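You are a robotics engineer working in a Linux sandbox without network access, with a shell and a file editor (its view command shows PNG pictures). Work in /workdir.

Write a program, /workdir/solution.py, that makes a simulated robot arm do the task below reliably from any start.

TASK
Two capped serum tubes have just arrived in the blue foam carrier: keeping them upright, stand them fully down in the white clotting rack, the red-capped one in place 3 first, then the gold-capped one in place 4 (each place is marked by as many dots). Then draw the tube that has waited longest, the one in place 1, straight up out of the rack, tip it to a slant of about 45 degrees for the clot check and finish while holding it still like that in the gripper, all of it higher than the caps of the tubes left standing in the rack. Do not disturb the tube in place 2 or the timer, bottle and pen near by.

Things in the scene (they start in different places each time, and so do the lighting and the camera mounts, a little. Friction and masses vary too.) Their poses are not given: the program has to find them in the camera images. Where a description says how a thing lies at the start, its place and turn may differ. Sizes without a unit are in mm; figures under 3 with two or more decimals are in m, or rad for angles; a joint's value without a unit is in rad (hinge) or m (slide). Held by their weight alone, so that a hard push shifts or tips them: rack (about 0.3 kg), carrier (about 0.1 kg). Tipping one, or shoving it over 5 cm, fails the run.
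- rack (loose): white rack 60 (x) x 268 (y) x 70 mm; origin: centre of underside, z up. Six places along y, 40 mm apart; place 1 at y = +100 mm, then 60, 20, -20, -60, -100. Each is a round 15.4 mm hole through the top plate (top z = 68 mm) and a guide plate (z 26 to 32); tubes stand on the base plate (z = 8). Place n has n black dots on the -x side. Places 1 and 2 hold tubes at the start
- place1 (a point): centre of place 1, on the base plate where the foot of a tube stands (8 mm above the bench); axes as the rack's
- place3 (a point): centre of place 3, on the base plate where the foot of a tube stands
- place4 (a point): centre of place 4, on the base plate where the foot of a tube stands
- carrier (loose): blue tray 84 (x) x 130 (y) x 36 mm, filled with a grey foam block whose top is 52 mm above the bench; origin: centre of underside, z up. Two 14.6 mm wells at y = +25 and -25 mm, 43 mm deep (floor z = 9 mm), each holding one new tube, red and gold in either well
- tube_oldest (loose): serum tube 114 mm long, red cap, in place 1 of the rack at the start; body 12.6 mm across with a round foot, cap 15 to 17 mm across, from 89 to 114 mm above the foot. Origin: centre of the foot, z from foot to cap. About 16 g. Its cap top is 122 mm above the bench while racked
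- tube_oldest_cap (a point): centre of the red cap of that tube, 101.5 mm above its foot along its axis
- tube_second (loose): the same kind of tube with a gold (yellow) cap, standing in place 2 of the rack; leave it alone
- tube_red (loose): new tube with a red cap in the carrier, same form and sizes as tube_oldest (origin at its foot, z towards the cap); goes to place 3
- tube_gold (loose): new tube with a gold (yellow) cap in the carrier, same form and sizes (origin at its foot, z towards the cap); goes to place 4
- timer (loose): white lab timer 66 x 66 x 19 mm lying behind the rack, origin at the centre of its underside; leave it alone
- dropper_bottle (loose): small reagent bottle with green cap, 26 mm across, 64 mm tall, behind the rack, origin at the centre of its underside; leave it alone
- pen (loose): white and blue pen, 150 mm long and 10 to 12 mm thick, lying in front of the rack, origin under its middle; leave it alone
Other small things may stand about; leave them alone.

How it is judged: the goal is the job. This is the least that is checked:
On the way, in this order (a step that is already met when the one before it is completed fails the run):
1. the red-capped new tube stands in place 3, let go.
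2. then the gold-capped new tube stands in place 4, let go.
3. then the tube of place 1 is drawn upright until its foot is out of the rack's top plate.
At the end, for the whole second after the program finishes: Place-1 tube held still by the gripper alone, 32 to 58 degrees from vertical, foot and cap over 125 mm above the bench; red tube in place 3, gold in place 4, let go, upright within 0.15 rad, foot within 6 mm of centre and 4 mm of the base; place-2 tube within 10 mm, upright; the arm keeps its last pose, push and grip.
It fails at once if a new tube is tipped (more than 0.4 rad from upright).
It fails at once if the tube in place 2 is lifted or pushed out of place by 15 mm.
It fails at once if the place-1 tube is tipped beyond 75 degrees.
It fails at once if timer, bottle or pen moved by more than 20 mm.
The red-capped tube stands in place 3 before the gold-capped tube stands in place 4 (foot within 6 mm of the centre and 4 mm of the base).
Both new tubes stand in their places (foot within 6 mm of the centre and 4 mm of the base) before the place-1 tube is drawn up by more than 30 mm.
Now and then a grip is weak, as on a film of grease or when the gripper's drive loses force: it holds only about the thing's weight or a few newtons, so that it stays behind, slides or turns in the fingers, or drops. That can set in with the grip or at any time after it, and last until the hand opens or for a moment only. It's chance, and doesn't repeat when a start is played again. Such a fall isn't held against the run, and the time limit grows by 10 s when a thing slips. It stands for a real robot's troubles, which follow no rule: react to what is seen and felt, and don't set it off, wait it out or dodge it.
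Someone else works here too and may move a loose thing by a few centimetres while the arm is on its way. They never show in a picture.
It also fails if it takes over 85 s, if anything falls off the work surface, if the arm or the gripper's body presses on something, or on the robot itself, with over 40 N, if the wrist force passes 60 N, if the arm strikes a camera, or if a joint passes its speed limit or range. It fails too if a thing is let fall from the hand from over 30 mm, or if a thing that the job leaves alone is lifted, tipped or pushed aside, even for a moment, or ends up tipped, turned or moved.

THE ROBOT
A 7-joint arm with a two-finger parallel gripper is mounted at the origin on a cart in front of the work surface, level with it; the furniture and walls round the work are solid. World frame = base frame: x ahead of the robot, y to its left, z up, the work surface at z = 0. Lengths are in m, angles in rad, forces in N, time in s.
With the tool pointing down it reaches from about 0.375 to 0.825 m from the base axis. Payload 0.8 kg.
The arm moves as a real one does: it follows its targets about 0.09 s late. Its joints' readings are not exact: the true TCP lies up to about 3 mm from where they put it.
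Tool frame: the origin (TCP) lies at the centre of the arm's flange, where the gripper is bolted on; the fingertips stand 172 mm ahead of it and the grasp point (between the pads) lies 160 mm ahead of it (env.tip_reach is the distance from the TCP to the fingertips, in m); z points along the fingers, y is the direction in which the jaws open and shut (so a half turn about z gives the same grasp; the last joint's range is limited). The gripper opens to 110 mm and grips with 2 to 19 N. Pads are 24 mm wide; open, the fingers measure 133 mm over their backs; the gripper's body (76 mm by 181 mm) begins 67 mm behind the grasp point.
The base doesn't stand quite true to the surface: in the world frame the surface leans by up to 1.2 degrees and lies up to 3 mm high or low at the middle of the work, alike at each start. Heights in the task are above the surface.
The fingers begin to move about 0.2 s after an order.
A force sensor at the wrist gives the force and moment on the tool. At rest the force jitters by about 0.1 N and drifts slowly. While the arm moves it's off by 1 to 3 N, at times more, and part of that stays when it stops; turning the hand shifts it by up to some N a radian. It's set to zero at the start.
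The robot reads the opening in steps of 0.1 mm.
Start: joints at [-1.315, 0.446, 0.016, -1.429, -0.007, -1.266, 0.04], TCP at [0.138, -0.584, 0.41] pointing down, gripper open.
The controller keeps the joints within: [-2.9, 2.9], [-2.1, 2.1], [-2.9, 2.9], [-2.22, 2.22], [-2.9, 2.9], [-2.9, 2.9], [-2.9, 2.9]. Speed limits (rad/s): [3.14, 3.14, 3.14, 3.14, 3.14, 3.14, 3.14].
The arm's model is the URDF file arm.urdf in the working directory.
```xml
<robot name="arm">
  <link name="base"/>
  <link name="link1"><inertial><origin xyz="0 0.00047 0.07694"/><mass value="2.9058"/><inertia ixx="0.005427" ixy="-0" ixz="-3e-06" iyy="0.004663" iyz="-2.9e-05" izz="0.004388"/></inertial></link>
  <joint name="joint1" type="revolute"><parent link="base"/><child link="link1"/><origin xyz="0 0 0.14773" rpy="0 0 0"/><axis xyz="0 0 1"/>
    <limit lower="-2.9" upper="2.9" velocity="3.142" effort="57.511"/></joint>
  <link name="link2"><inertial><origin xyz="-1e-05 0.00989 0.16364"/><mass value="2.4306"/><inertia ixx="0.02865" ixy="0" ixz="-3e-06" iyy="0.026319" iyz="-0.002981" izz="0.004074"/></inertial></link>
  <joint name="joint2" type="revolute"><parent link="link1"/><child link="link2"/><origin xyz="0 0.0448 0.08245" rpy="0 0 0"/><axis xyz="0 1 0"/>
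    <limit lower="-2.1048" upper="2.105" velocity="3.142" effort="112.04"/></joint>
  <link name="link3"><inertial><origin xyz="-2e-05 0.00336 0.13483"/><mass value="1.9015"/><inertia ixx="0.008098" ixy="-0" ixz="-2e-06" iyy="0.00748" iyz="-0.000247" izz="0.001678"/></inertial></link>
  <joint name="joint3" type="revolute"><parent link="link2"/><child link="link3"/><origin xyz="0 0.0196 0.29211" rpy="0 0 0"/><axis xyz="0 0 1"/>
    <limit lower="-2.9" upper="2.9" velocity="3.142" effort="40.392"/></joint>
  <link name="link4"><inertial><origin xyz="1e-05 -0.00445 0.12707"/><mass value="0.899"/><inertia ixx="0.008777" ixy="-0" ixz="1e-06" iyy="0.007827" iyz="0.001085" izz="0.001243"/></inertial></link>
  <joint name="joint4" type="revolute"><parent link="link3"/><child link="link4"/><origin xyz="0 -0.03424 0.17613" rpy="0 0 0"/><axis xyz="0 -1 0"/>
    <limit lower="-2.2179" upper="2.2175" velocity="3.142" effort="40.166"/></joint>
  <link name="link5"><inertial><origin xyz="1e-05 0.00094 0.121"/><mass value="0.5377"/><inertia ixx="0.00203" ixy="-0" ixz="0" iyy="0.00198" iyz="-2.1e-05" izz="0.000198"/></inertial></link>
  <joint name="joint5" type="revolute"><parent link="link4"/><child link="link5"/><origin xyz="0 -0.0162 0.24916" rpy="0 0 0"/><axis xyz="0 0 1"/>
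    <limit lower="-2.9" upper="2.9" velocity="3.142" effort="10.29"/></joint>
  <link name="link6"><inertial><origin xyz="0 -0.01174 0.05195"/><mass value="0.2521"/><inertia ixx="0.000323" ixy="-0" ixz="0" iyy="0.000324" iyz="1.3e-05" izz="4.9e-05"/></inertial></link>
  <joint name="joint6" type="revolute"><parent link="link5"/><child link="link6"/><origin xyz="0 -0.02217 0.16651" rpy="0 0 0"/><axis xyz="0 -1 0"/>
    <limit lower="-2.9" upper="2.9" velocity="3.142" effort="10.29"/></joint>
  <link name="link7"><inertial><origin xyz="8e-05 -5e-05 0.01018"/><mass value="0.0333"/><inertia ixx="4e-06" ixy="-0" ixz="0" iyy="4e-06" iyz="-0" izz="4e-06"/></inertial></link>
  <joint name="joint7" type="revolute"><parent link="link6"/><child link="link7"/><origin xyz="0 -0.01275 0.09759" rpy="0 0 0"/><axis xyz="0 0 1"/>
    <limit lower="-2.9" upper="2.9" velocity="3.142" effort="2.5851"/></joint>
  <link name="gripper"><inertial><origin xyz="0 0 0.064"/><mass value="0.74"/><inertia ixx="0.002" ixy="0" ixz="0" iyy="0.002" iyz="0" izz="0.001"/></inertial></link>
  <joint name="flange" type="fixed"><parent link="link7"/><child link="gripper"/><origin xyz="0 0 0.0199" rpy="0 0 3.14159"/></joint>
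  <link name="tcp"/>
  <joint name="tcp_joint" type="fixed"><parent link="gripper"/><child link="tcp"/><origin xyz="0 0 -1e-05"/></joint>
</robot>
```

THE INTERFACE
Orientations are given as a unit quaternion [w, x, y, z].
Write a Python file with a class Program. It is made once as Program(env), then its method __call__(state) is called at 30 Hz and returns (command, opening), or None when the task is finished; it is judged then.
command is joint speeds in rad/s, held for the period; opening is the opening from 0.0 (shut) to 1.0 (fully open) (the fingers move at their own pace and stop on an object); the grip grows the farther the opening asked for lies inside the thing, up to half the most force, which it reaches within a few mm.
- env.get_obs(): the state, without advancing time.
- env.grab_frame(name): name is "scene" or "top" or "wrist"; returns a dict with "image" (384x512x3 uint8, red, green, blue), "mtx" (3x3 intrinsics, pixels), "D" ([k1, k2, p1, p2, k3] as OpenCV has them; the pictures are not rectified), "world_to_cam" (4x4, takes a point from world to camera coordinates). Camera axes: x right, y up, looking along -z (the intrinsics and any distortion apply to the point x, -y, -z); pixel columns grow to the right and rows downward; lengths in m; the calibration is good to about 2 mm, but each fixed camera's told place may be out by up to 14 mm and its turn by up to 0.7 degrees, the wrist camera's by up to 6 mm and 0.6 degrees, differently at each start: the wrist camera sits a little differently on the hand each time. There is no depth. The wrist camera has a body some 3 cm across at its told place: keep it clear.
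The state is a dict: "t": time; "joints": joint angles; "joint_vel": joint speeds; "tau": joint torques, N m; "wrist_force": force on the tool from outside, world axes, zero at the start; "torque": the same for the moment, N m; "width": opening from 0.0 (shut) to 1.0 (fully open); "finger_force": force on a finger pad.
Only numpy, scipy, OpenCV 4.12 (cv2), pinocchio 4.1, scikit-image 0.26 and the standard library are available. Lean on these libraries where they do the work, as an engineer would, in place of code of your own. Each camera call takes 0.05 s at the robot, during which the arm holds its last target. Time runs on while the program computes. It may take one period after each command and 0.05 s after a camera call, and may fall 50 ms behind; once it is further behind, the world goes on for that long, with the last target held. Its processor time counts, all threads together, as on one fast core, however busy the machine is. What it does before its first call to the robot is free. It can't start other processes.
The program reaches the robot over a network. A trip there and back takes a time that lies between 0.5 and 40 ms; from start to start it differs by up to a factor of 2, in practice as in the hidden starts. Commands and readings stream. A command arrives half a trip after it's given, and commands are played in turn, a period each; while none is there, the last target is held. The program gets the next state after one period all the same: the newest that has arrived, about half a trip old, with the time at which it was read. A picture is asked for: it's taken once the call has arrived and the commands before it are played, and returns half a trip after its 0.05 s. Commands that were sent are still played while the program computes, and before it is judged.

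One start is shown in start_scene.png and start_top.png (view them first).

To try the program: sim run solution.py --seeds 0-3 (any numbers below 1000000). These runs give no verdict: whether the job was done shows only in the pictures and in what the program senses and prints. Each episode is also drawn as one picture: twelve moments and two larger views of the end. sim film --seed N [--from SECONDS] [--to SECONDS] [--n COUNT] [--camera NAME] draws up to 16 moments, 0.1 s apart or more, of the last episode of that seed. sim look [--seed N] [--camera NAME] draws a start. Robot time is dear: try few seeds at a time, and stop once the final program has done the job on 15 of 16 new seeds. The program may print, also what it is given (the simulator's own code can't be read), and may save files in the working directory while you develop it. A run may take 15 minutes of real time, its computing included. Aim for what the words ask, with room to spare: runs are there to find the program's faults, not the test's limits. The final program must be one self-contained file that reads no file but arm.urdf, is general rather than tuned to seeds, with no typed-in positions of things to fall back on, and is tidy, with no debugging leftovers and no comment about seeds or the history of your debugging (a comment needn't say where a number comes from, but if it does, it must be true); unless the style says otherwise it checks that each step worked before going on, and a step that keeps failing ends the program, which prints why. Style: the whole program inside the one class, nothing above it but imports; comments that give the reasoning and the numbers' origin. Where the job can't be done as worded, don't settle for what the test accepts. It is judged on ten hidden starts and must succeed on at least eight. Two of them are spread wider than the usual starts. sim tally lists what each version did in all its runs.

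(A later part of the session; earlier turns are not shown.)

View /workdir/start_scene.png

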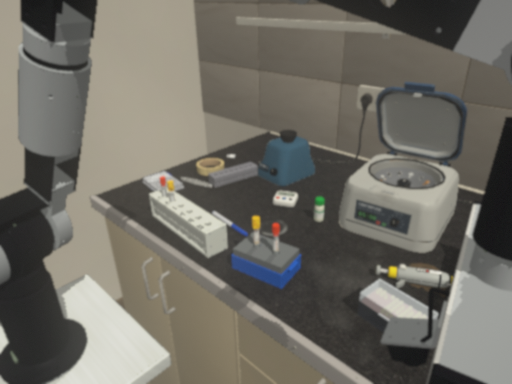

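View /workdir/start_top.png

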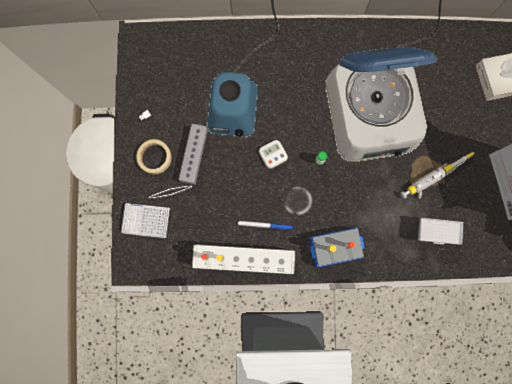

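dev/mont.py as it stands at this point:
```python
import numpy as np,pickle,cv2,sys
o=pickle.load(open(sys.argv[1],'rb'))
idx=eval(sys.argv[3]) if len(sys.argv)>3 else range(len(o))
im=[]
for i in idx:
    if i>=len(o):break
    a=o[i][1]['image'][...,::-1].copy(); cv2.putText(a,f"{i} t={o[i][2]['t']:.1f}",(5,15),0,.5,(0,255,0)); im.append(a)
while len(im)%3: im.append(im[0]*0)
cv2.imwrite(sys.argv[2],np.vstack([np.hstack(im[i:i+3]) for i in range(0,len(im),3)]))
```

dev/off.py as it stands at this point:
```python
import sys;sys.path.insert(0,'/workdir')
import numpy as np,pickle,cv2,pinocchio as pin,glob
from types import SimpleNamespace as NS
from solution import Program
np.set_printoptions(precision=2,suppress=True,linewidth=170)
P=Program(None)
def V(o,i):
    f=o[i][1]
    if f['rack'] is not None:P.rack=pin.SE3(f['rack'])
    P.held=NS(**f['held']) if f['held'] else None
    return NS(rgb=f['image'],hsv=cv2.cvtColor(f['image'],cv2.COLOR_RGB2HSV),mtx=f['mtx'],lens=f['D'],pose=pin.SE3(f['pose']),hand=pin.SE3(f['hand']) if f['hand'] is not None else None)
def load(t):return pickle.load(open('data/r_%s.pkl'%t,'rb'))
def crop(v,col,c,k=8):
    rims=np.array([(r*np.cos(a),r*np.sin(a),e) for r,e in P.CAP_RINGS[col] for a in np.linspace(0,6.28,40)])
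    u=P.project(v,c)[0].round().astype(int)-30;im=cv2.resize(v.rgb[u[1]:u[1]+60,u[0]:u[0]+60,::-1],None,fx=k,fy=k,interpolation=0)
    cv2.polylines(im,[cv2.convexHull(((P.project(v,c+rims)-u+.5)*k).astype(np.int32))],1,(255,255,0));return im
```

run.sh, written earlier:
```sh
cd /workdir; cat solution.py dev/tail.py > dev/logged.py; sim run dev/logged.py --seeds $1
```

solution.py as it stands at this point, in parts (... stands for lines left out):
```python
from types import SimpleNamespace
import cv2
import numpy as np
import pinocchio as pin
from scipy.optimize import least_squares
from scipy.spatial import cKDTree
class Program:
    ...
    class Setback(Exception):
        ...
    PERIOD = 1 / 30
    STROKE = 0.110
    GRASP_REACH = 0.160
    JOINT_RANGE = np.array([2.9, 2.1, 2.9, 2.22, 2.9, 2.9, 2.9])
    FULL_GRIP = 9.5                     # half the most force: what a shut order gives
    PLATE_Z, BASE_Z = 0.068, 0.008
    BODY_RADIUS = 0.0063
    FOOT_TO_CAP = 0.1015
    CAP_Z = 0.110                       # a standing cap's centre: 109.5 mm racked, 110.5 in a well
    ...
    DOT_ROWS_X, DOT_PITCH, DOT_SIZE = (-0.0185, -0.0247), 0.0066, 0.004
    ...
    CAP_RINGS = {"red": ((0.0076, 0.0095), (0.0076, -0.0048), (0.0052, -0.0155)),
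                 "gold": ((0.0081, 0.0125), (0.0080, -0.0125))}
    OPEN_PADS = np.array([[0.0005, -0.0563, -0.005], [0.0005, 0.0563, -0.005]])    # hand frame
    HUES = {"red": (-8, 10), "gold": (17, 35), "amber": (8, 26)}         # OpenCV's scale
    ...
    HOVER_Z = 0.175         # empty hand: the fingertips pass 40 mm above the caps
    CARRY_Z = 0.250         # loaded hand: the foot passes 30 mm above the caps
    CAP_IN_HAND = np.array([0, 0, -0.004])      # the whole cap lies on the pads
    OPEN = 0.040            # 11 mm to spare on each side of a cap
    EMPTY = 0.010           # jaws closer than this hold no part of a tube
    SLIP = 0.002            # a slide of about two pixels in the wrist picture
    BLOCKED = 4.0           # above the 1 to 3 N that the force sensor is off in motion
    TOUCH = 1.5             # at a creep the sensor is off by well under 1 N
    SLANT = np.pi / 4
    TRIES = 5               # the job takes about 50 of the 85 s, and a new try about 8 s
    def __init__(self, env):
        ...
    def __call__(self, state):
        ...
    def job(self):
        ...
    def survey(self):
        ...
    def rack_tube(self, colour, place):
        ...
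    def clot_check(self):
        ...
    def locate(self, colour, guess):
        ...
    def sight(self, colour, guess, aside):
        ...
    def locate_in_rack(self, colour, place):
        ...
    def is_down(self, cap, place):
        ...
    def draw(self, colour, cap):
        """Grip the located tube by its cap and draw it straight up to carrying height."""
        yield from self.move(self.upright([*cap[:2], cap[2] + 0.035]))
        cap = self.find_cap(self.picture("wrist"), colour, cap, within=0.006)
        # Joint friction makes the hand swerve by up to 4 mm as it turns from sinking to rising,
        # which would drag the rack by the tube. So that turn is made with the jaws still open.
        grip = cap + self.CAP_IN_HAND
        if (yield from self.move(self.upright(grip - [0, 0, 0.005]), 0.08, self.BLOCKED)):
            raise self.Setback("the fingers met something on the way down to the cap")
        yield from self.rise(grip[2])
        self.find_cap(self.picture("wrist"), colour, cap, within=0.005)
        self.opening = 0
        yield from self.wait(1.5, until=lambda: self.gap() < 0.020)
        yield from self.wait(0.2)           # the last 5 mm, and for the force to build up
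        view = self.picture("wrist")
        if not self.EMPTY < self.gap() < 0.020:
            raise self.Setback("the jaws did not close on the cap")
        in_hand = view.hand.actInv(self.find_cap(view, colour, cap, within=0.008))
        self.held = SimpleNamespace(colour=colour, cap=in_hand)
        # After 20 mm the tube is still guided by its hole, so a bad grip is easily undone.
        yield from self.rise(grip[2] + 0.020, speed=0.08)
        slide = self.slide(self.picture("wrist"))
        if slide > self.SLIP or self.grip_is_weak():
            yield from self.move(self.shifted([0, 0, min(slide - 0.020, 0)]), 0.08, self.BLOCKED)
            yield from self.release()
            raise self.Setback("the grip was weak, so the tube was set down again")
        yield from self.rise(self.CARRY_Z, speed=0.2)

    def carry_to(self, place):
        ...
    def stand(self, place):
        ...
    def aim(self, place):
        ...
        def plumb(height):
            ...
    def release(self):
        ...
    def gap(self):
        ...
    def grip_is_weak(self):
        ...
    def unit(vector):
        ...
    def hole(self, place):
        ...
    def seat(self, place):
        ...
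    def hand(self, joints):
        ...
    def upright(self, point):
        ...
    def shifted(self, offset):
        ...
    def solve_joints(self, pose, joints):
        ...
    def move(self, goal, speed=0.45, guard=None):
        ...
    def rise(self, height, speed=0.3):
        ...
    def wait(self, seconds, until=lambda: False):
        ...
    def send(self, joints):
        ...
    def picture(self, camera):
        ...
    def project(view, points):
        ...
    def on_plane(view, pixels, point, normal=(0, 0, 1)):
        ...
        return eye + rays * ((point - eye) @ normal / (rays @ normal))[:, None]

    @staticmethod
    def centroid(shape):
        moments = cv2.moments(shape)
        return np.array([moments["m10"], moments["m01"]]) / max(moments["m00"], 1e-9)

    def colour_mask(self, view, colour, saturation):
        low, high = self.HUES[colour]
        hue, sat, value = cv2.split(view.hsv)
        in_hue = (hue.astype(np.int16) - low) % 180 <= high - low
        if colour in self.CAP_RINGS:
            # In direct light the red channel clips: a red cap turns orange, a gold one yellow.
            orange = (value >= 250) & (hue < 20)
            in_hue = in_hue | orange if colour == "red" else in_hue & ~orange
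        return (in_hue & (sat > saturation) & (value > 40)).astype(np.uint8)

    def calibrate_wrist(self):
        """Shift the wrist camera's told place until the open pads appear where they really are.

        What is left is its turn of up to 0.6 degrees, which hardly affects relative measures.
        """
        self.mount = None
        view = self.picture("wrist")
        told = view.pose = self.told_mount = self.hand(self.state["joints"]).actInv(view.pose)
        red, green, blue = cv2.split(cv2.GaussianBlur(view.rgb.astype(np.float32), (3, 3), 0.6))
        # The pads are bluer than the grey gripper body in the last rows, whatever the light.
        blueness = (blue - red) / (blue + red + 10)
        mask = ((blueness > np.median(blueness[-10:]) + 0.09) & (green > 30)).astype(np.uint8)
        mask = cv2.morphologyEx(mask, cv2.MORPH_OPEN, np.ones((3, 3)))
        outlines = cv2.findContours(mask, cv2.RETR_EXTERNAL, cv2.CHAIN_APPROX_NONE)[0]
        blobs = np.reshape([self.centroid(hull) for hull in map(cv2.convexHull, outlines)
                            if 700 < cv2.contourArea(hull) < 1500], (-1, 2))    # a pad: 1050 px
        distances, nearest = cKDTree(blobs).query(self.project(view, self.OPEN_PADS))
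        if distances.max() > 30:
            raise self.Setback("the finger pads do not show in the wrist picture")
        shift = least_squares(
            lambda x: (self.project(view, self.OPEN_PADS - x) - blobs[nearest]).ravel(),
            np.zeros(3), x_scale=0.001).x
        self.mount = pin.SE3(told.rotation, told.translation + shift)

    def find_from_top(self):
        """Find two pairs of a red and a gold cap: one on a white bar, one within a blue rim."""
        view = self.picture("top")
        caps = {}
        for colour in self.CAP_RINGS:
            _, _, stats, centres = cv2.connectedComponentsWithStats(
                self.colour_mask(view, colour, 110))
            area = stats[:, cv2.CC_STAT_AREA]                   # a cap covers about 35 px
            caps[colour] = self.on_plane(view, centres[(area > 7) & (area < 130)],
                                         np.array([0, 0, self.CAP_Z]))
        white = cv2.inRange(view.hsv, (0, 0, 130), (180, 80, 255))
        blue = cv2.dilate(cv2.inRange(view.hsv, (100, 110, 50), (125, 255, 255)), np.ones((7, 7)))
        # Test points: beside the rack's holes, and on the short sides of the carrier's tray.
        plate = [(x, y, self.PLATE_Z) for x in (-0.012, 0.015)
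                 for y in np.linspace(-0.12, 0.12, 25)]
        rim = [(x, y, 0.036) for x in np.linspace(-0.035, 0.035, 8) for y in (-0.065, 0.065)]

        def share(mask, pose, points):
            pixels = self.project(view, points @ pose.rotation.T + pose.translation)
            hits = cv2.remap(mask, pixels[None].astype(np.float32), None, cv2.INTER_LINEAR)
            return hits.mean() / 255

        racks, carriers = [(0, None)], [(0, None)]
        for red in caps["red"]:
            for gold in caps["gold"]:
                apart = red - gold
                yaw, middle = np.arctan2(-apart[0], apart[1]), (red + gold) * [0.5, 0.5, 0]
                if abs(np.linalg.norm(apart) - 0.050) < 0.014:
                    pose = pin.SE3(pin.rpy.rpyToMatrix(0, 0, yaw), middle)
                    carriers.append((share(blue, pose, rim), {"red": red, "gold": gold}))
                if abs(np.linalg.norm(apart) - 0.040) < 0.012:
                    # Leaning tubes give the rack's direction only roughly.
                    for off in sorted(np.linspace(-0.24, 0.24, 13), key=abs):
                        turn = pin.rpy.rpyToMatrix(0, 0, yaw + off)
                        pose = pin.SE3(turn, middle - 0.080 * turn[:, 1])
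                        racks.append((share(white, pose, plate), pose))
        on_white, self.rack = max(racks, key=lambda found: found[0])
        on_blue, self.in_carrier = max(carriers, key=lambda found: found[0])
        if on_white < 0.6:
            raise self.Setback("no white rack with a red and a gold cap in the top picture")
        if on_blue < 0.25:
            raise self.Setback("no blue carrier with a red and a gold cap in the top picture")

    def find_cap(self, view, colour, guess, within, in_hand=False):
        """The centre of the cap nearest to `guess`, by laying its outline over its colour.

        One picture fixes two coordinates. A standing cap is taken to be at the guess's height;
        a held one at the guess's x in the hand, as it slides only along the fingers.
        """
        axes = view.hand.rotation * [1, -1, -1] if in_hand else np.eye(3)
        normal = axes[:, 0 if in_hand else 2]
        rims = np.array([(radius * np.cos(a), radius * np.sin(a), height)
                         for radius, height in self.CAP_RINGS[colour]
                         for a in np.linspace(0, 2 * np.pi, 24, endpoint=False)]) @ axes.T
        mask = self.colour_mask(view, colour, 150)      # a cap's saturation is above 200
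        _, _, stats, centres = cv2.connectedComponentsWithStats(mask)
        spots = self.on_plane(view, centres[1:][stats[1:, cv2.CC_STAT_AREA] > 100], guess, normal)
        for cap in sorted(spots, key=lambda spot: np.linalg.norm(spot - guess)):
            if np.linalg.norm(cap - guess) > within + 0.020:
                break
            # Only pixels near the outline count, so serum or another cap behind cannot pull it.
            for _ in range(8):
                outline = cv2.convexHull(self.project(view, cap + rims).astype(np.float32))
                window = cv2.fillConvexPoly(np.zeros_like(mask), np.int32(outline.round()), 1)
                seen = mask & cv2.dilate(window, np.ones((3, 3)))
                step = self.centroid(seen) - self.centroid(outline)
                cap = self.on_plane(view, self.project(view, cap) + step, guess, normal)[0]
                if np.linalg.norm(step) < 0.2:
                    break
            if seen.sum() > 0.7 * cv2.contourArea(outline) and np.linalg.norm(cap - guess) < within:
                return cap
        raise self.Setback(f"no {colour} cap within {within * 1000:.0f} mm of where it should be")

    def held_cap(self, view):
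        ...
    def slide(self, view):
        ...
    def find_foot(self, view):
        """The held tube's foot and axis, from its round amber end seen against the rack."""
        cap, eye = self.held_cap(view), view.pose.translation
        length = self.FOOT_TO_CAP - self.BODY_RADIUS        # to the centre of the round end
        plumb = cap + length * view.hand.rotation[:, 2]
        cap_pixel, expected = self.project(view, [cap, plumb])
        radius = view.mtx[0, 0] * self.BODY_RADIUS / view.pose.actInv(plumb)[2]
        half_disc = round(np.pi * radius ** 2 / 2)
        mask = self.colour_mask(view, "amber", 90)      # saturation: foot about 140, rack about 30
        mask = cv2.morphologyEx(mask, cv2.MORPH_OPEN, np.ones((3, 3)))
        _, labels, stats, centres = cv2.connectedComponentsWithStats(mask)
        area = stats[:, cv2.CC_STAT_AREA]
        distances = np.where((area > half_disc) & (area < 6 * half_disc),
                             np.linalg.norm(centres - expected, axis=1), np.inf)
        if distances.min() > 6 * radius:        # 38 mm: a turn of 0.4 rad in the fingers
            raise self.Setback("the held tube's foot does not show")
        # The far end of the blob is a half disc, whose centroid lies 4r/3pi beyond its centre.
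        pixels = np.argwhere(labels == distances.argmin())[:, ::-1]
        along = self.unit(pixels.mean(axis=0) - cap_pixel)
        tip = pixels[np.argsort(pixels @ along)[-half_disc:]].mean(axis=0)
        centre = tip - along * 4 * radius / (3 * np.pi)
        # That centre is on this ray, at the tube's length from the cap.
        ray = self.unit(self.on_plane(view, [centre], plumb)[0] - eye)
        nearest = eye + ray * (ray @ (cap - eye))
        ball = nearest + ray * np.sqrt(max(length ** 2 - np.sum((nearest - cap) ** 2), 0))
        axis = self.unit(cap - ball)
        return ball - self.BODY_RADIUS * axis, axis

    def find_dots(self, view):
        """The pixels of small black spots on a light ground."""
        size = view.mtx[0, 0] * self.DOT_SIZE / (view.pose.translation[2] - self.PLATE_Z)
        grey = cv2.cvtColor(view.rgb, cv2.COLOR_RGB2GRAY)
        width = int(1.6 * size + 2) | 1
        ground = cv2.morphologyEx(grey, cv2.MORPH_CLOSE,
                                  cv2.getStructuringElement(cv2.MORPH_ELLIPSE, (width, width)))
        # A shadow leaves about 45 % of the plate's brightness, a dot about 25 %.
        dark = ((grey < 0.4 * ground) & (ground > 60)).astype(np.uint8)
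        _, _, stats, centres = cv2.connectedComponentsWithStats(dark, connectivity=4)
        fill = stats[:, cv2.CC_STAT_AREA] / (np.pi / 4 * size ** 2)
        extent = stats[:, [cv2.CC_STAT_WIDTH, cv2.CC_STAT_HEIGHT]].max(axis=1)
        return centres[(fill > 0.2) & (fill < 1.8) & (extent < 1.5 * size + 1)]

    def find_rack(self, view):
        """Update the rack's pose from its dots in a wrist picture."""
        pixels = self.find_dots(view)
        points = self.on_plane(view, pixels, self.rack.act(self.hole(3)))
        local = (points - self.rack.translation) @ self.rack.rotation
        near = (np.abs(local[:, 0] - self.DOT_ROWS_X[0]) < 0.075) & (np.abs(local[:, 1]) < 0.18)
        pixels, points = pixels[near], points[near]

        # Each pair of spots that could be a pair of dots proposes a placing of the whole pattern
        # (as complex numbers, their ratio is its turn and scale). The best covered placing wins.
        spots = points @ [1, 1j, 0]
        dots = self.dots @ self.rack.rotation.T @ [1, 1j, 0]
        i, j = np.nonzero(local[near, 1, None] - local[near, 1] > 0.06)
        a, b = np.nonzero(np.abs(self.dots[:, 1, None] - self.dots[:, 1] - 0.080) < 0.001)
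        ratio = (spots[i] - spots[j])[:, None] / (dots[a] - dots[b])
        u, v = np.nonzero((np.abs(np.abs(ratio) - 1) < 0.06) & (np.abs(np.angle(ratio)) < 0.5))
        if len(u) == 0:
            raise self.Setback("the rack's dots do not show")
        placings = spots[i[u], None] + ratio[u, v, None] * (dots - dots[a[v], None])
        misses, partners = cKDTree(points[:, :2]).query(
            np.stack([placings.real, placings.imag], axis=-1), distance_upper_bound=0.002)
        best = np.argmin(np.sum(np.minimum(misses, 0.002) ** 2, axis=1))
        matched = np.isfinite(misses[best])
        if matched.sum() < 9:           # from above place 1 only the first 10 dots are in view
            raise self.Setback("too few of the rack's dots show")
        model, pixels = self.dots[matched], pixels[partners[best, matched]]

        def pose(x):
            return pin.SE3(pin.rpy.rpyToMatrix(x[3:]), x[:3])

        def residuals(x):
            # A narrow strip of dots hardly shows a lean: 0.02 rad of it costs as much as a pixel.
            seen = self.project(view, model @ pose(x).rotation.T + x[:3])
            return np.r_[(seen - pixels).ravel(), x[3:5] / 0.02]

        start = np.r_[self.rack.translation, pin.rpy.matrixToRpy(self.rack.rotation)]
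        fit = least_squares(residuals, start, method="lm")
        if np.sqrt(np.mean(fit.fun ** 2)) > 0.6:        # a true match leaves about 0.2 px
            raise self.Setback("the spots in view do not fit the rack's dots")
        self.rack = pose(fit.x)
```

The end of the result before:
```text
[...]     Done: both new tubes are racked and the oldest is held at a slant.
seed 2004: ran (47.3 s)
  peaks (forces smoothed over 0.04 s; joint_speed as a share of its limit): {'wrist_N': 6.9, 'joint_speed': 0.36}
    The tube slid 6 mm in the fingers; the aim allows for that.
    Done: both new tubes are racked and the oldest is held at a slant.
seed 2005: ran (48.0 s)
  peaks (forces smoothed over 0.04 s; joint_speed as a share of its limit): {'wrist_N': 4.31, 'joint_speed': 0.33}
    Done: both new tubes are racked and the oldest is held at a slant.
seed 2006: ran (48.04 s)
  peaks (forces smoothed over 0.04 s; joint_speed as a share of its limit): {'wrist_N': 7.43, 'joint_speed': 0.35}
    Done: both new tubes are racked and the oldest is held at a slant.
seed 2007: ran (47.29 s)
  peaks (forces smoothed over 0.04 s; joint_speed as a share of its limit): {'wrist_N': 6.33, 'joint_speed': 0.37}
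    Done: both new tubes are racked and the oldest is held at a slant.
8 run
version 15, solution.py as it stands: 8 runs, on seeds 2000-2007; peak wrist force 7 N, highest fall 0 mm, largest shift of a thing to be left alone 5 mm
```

```bash
cd /workdir; mv data/r_* old/; bash dev/run.sh 2000; cat data/r_*.txt | tail -12; python3 dev/mont.py data/r_*.pkl m.png "[1,2,7,8,9,10]"
```

View /workdir/m.png

```text
seed 2000: ran (15.26 s)
  peaks (forces smoothed over 0.04 s; joint_speed as a share of its limit): {'wrist_N': 0.85, 'joint_speed': 0.33}
  printed:
    10.9 s, racking the red tube: too few of the rack's dots show
    11.8 s, racking the red tube: the rack's dots do not show
    12.5 s, racking the red tube: the rack's dots do not show
    13.2 s, racking the red tube: the rack's dots do not show
    13.9 s, racking the red tube: the rack's dots do not show
    Stopped: racking the red tube failed 5 times, for the reasons above.
      [dev] tag 832378
seed 2000 drawn, picture: /workdir/pics/film_54_2000.png
1 run
6.32   move [ 518.8 -232.4  105.1] guard None False z 102.3 Fpk [ 0.4  0.7 -1. ]
6.32 #5 cap red [ 518.8 -232.2  109.1] hand [ 0.3 -1.5 -6.3] gap 40.0
7.03 #6 cap red [ 519.1 -232.3  109.1] hand [-0.4  0.1 -3.5] gap 14.9
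7.82   move [ 518.8 -232.4  125.1] guard None False z 126.3 Fpk [ 0.7 -0.7  1. ]
7.82 #7 cap red [ 519.5 -232.5  129.7] hand [-0.4  0.1 -3.4] gap 14.9
9.30   move [ 518.8 -232.4  250. ] guard None False z 250.6 Fpk [ 1.8 -1.6 -1.2]
10.90   move [529.  93. 250.] guard None False z 251.1 Fpk [-2.1 -2.2 -3. ]
10.90 #8 rack [530.5  86.2  64.9] [-0.1 -0.   0.7]
11.83   move [530.5  86.2 250. ] guard None False z 250.7 Fpk [ 0.5 -0.6 -0.5]
12.52   move [530.5  86.2 250. ] guard None False z 250.7 Fpk [-0.3  0.5 -0.4]
13.19   move [530.5  86.2 250. ] guard None False z 250.7 Fpk [-0.4 -0.4 -0.2]
13.88   move [530.5  86.2 250. ] guard None False z 250.7 Fpk [-0.5 -0.6  0.2]
```

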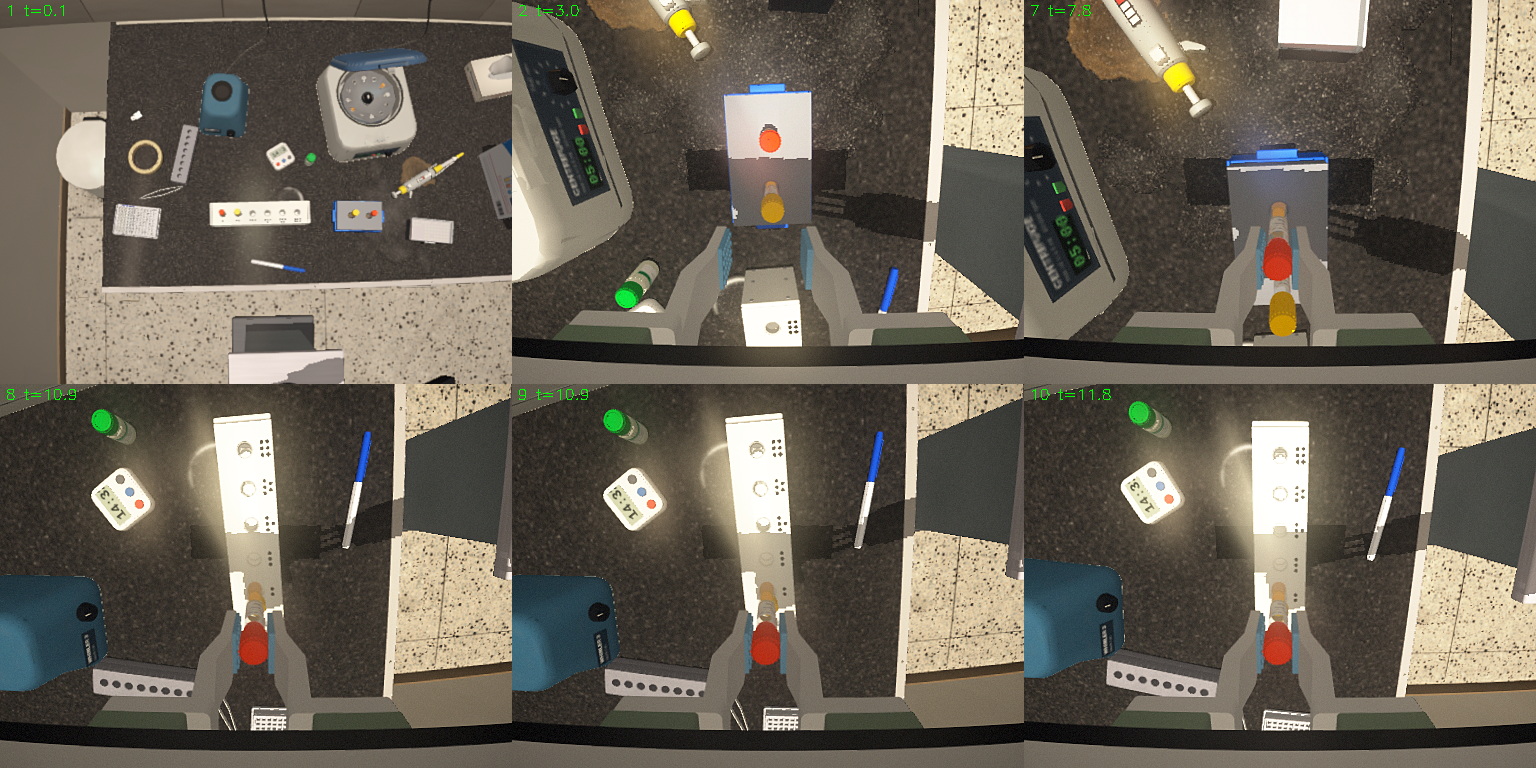

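```bash
cd /workdir; python3 - <<'E'
import sys;sys.path.insert(0,'dev')
from off import *
o=load(832378);v=V(o,10)
print(np.c_[np.arange(190,225),v.rgb[190:225,255],v.hsv[190:225,255]].T)
print(v.hsv[236:282:4,253].T)
g=cv2.cvtColor(v.rgb,cv2.COLOR_RGB2GRAY);print(g[60:195,268:281].min(1))
ims=[]
for o,i in ((o,10),(pickle.load(open('old/r_728274.pkl','rb')),9),(pickle.load(open('old/r_314168.pkl','rb')),9)):
    v=V(o,i);a=v.rgb[150:290,225:290].astype(float);z=lambda im:cv2.resize(np.clip(im,0,255).astype(np.uint8),None,fx=4.5,fy=4.5,interpolation=0)
    ims+=[z(a[...,::-1]),z(np.dstack([(a[...,0]-a[...,2])*2.5]*3))]
cv2.imwrite('m.png',np.hstack(ims))
E
for s in $(seq 200 259); do p=$(sim look --seed $s --camera wrist | awk '{print $2}'); mv $p looks/w$s.png; done
python3 -c "
import cv2,numpy as np
im=[cv2.resize(cv2.imread('looks/w%d.png'%s),(192,144),interpolation=3) for s in range(200,260)]
cv2.imwrite('m2.png',np.vstack([np.hstack(im[i:i+10]) for i in range(0,60,10)]))"
```

View /workdir/m.png

View /workdir/m2.png

```text
[[190 191 192 193 194 195 196 197 198 199 200 201 202 203 204 205 206 207 208 209 210 211 212 213 214 215 216 217 218 219 220 221 222 223 224]
 [199 196 201 202 195 198 200 200 187 191 189 188 187 187 187 187 179 189 199 199 203 199 199 201 199 192 165 168 172 158 160 178 175 157 177]
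 [185 188 187 189 180 184 186 187 155 158 154 155 153 153 153 151 146 152 155 151 157 151 150 154 153 155 148 152 159 140 146 164 164 143 164]
 [158 159 158 163 152 158 162 160 114 116 114 117 113 112 113 114  99  99  95  94  99  92  88  94  89 100 119 126 135 122 120 141 139 127 140]
 [ 20  24  20  20  20  20  19  20  17  17  16  16  16  16  16  15  18  18  17  16  17  17  17  17  17  18  19  19  19  15  20  19  21  16  19]
 [ 53  48  55  49  56  52  48  51 100 100 101  96 101 102 101 100 114 121 133 135 131 137 142 136 141 122  71  64  55  58  64  53  52  49  53]
 [199 196 201 202 195 198 200 200 187 191 189 188 187 187 187 187 179 189 199 199 203 199 199 201 199 192 165 168 172 158 160 178 175 157 177]]
[[ 16   6   5   5   6   4   5   5   4   4   4   5]
 [ 94 162 176 186 191 197 203 209 214 218 217 198]
 [157 167 172 166 167 179 204 196 201 198 201 169]]
[255 255 255 148  90 103 135 255 255 236  99  96  99 254 255 202 109 115 111 106 202 255 255 255 255 255 255 255 255 255 255 255 255 255 255 255 255 255 255 255 255 250
 137 131 116 212 116 113 146 117 120 133 123 117 139 124 127 130 255 255 255 255 255 255 255 255 255 255 255 255 255 255 255 255 255 255 255 255 255 110 112 112 180 255
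 255 108 107 114 134 192 160  91  92  96 162 191 189 189 186 187 182 188 185 184 187 185 184 181 183 185 185 183 182 178  88  91  96 145 179 146  87  89 112 177 174 109
  92 100 136 177 175 174 175 173 175]
```

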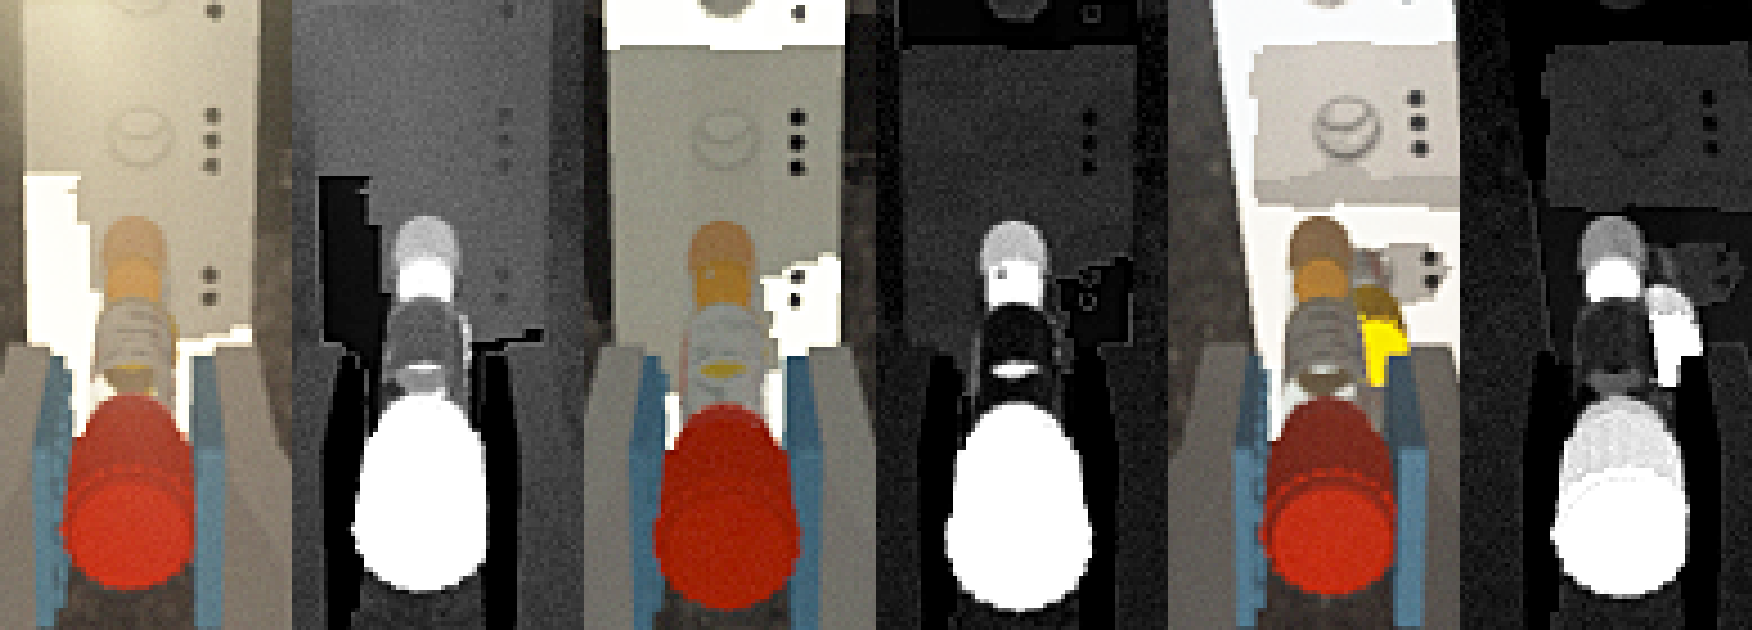

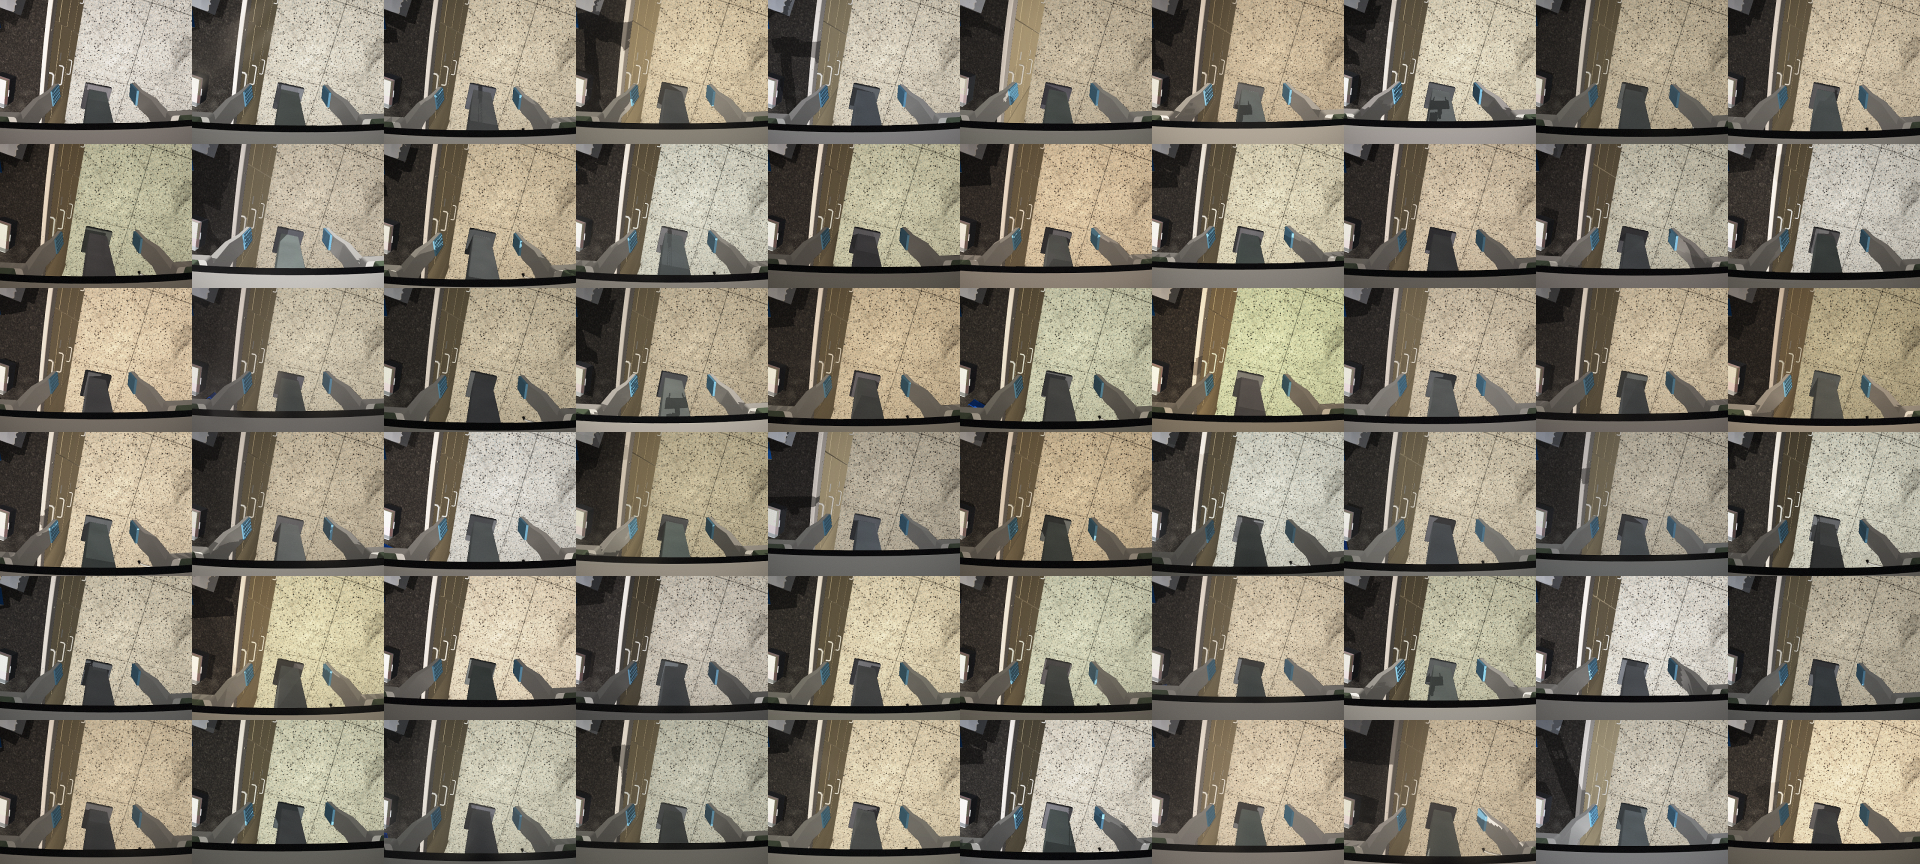

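```bash
cd /workdir; cp solution.py dev/v15.py; python3 - <<'E'
s=open('solution.py').read()
def R(a,b):
    global s
    assert a in s,a
    s=s.replace(a,b)
def B(a,b,new):
    global s
    i=s.index(a);j=s.index(b,i);s=s[:i]+new+s[j:]
R('''    def colour_mask(self, view, colour, saturation):
''','''    def saturation(self, view, colour):
        """The picture's saturation where it has the hue of a colour, and zero elsewhere."""
''')
R('''        return (in_hue & (sat > saturation) & (value > 40)).astype(np.uint8)
''','''        return sat * (in_hue & (value > 40))

    @staticmethod
    def blobs(mask):
        """A mask's connected parts: a label picture (-1 outside), their areas and centres."""
        _, labels, stats, centres = cv2.connectedComponentsWithStats(np.uint8(mask), connectivity=4)
        return labels - 1, stats[1:, cv2.CC_STAT_AREA], centres[1:]
''')
R("blobs = np.reshape([self.centroid(hull) for hull in map(cv2.convexHull, outlines)\n                            if","pads = np.reshape([self.centroid(hull) for hull in map(cv2.convexHull, outlines)\n                           if")
R("cKDTree(blobs)","cKDTree(pads)");R("- blobs[nearest]","- pads[nearest]")
B('''            _, _, stats, centres = cv2.connectedComponentsWithStats(
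                self.colour_mask''',"            caps[colour] =",'''            # A cap covers about 35 px. Each new try accepts paler ones, in case of glare.
            _, area, centres = self.blobs(self.saturation(view, colour) > 110 - 12 * self.attempt)
''')
B("        mask = self.colour_mask(view, colour, 150)","        raise self.Setback(f\"no {colour} cap",'''        # A cap's saturation is above 200, but glare can halve it.
        saturation = self.saturation(view, colour)
        found = [self.blobs(saturation > level) for level in (150, 90)]
        pixels = np.vstack([centres[area > 100] for _, area, centres in found])
        for cap in sorted(self.on_plane(view, pixels, guess, normal),
                          key=lambda spot: np.linalg.norm(spot - guess)):
            if np.linalg.norm(cap - guess) > within + 0.020:
                break
            # Only pixels near the outline count, so serum or another cap behind cannot pull it.
            for _ in range(8):
                outline = cv2.convexHull(self.project(view, cap + rims).astype(np.float32))
                window = cv2.fillConvexPoly(np.zeros_like(saturation), np.int32(outline.round()), 1)
                level = cv2.mean(saturation, window)[0]
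                seen = (saturation > 0.6 * level) & cv2.dilate(window, np.ones((3, 3)))
                step = self.centroid(seen) - self.centroid(outline)
                cap = self.on_plane(view, self.project(view, cap) + step, guess, normal)[0]
                if np.linalg.norm(step) < 0.2:
                    break
            filled = level > 90 and seen.sum() > 0.75 * cv2.contourArea(outline)
            if filled and np.linalg.norm(cap - guess) < within:
                return cap
''')
B('''        mask = self.colour_mask(view, "amber", 90)''',"        # That centre is on",'''        along = self.unit(expected - cap_pixel)
        # Look 6 radii to each side: 38 mm, or a turn of 0.4 rad in the fingers.
        (left, top), size = np.int32(expected - 6 * radius), int(12 * radius)
        amber = self.saturation(view, "amber")[top:top + size, left:left + size]
        amber = cv2.morphologyEx(amber, cv2.MORPH_OPEN, np.ones((3, 3)))
        # Warm light tints the rack and glare pales the foot, so the threshold is raised until the
        # far end of the tube's blob stays in one place for three levels.
        tips = []
        for level in range(50, 150, 8):
            labels, area, centres = self.blobs(amber > level)
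            fitting = np.flatnonzero((area > half_disc) & (area < 7 * half_disc))
            if len(fitting) == 0:
                continue
            tube = min(fitting, key=lambda blob: np.linalg.norm(centres[blob] - size / 2))
            pixels = np.argwhere(labels == tube)[:, ::-1] + [left, top]
            tips.append(pixels[np.argsort(pixels @ along)[-half_disc:]].mean(axis=0))
            if len(tips) >= 3 and np.ptp(tips[-3:], axis=0).max() < 0.4:
                break
        else:
            raise self.Setback("the held tube's foot does not show")
        # That end is a half disc, whose centroid lies 4r/3pi beyond its centre.
        centre = tips[-1] - along * 4 * radius / (3 * np.pi)
''')
B("        # A shadow leaves","    def find_rack",'''        # A dot has about 25 % of the plate's brightness, but 50 % or more under glare, so spots
        # are gathered from the darkest up. The other two limits keep out the bench's grain.
        plain = (ground > 80) & (ground - grey > 30)
        spots = np.empty((0, 2))
        for share in (0.4, 0.55, 0.7, 0.85):
            _, area, centres = self.blobs(plain & (grey < share * ground))
            fill = area / (np.pi / 4 * size ** 2)
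            centres = centres[(fill > 0.35) & (fill < 1.8)]
            spots = np.vstack([spots, centres[cKDTree(spots).query(centres)[0] > size]])
        return spots

''')
R('''            yield from self.move(self.shifted([0, 0, min(slide - 0.020, 0)]), 0.08, self.BLOCKED)
''','''            # Turning back by only 2 mm at first keeps the swerve small.
            lifted = max(0.020 - slide, 0)
            for down in (min(lifted, 0.002), max(lifted - 0.002, 0)):
                yield from self.move(self.shifted([0, 0, -down]), 0.08, self.BLOCKED)
                yield from self.wait(0.25)
''')
open('solution.py','w').write(s)
E
cat > dev/reg.py <<'E'
import sys;sys.path.insert(0,'dev')
from off import *
import v15,time,collections
O=v15.Program(None);rng=np.random.default_rng(0)
def spoil(v,mode):
    a=v.rgb.astype(np.float32)
    if mode=='glare':
        y,x=np.mgrid[:384,:512];c=rng.uniform([220,80],[290,280]);w=np.exp(-((x-c[0])**2+(y-c[1])**2)/2/55**2)
        a=a+w[...,None]*np.array([100,92,75])
    if mode=='tint':a=np.where(a.min(2,keepdims=True)>250,a,a*[(1.08,.97,.8),(1.02,1.05,.8),(.92,1,1.1)][rng.integers(3)])
    if mode=='dim':a=cv2.GaussianBlur(a*.7,(0,0),.8)+rng.normal(0,3,a.shape)
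    w=NS(**vars(v));w.rgb=np.clip(a,0,255).astype(np.uint8);w.hsv=cv2.cvtColor(w.rgb,cv2.COLOR_RGB2HSV);return w
E=collections.defaultdict(list);TT=collections.defaultdict(list)
for fn in sorted(glob.glob('old/r_*.pkl')+glob.glob('data/r_*.pkl')):
    o=pickle.load(open(fn,'rb'));log=open(fn[:-3]+'txt').read().split('\n');jobs=set()
    for l in log:
        w=l.replace('[',' ').replace(']',' ').split()
        if len(w)>3 and w[1][0]=='#':jobs.add((int(w[1][1:]),w[2],tuple(w[3:7]) if w[2]=='cap' else ()))
    for i,k,a in sorted(jobs):
        v=V(o,i);r0=P.rack;O.held=P.held
        def rack(Q,v):Q.rack=r0;Q.find_rack(v);return Q.seat(3 if r0.actInv(v.hand.translation)[1]<.06 else 1)
        F={'rack':rack} if k=='rack' else {'held':lambda Q,v:Q.held_cap(v)} if P.held else {'cap':lambda Q,v:Q.find_cap(v,a[0],np.array(a[1:],float)/1e3+off,.09)}
        off=np.r_[rng.uniform(-.025,.025,2),0]*(v.hand.translation[2]>.17)
        if k=='rack' and P.held:F['foot']=lambda Q,v:Q.find_foot(v)[0]
        for n,f in F.items():
            try:ref=f(O,v)
            except Exception:continue
            for m in ('none','glare','tint','dim'):
                w=spoil(v,m);t=time.time()
                try:e=np.linalg.norm((f(P,w)-ref)[:3 if n=='held' else 2])*1e3
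                except P.Setback as x:e=np.nan
                TT[n].append(time.time()-t);E[n,m].append(e)
                if not e<2 and (m=='none' or e>4):print(fn,i,n,m,a[:1],round(e,1))
for k,e in sorted(E.items()):e=np.array(e);print(k,len(e),'fail',np.isnan(e).sum(),'>2mm',(e>2).sum(),np.nanpercentile(e,[50,95,100]))
print({k:np.percentile(v,[50,100])*1e3 for k,v in TT.items()})
o=load(832378)
for i in range(8,13):v=V(o,i);P.find_rack(v);print(P.seat(3)*1e3,v.hand.actInv(P.find_foot(v)[0])*1e3)
v=V(o,0);P.state=o[0][2];L=[];p0=v.pose
for fn in glob.glob('looks/w*'):
    v.rgb=cv2.imread(fn)[...,::-1];v.pose=p0;P.picture=lambda c:v
    try:P.calibrate_wrist();L.append((P.mount.translation-P.told_mount.translation)*1e3)
    except Exception as e:print(fn,e)
print(len(L),np.mean(L,0),np.abs(L).max(0))
E
OMP_NUM_THREADS=1 python3 dev/reg.py
```

```text
old/r_264954.pkl 11 foot tint () 37.6
old/r_264954.pkl 31 foot tint () 36.3
old/r_289496.pkl 22 foot tint () 26.5
old/r_289496.pkl 30 cap dim ('red',) 75.7
old/r_289496.pkl 31 cap dim ('red',) 76.3
old/r_289496.pkl 33 cap tint ('red',) 77.0
old/r_289496.pkl 33 cap dim ('red',) 77.1
old/r_314168.pkl 22 foot none () 5.5
old/r_314168.pkl 22 foot glare () 5.4
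old/r_314168.pkl 22 foot tint () 6.1
old/r_314168.pkl 22 foot dim () 28.7
old/r_314168.pkl 23 foot none () 2.6
old/r_314168.pkl 24 foot dim () 33.5
old/r_314168.pkl 25 foot dim () 32.8
old/r_365054.pkl 8 foot tint () 33.2
old/r_365054.pkl 10 foot tint () 29.9
old/r_365054.pkl 24 foot tint () 20.4
old/r_467447.pkl 13 cap tint ('red',) 76.4
old/r_467447.pkl 30 cap tint ('red',) 74.3
old/r_65716.pkl 10 foot glare () 5.4
old/r_65716.pkl 28 foot glare () 4.7
old/r_919744.pkl 10 foot tint () 46.3
old/r_919744.pkl 25 foot tint () 34.2
old/r_97490.pkl 48 foot tint () 33.8
('cap', 'dim') 301 fail 7 >2mm 4 [ 0.07  0.48 77.07]
('cap', 'glare') 301 fail 1 >2mm 0 [0.05 0.15 1.08]
('cap', 'none') 301 fail 0 >2mm 0 [0.03 0.1  0.66]
('cap', 'tint') 301 fail 8 >2mm 4 [ 0.05  0.22 77.04]
('foot', 'dim') 110 fail 8 >2mm 4 [ 0.28  0.87 33.48]
('foot', 'glare') 110 fail 4 >2mm 5 [0.27 1.02 5.43]
('foot', 'none') 110 fail 0 >2mm 2 [0.28 0.66 5.5 ]
('foot', 'tint') 110 fail 2 >2mm 12 [ 0.39 32.02 46.31]
('held', 'dim') 224 fail 0 >2mm 0 [0.1  0.26 1.68]
('held', 'glare') 224 fail 0 >2mm 0 [0.05 0.17 0.3 ]
('held', 'none') 224 fail 0 >2mm 0 [0.03 0.1  0.26]
('held', 'tint') 224 fail 0 >2mm 0 [0.06 0.27 1.18]
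('rack', 'dim') 157 fail 0 >2mm 0 [0.09 0.2  0.66]
('rack', 'glare') 157 fail 0 >2mm 0 [0.07 0.21 0.52]
('rack', 'none') 157 fail 0 >2mm 0 [0.   0.09 0.64]
('rack', 'tint') 157 fail 0 >2mm 0 [0.01 0.1  0.56]
{'cap': array([ 4.16, 10.59]), 'held': array([4.19, 7.52]), 'rack': array([ 9.77, 14.35]), 'foot': array([ 5.89, 10.39])}
[530.53  86.26 108.49] [-0.4  -0.18 98.09]
[530.5   86.25 108.59] [-0.47 -0.22 98.05]
[530.47  86.17 108.14] [-0.37 -0.18 97.97]
[530.51  86.22 108.2 ] [-0.39 -0.18 98.04]
[530.55  86.2  108.15] [-0.51 -0.26 97.99]
72 [1.43 0.5  0.91] [6.62 5.45 5.6 ]
```

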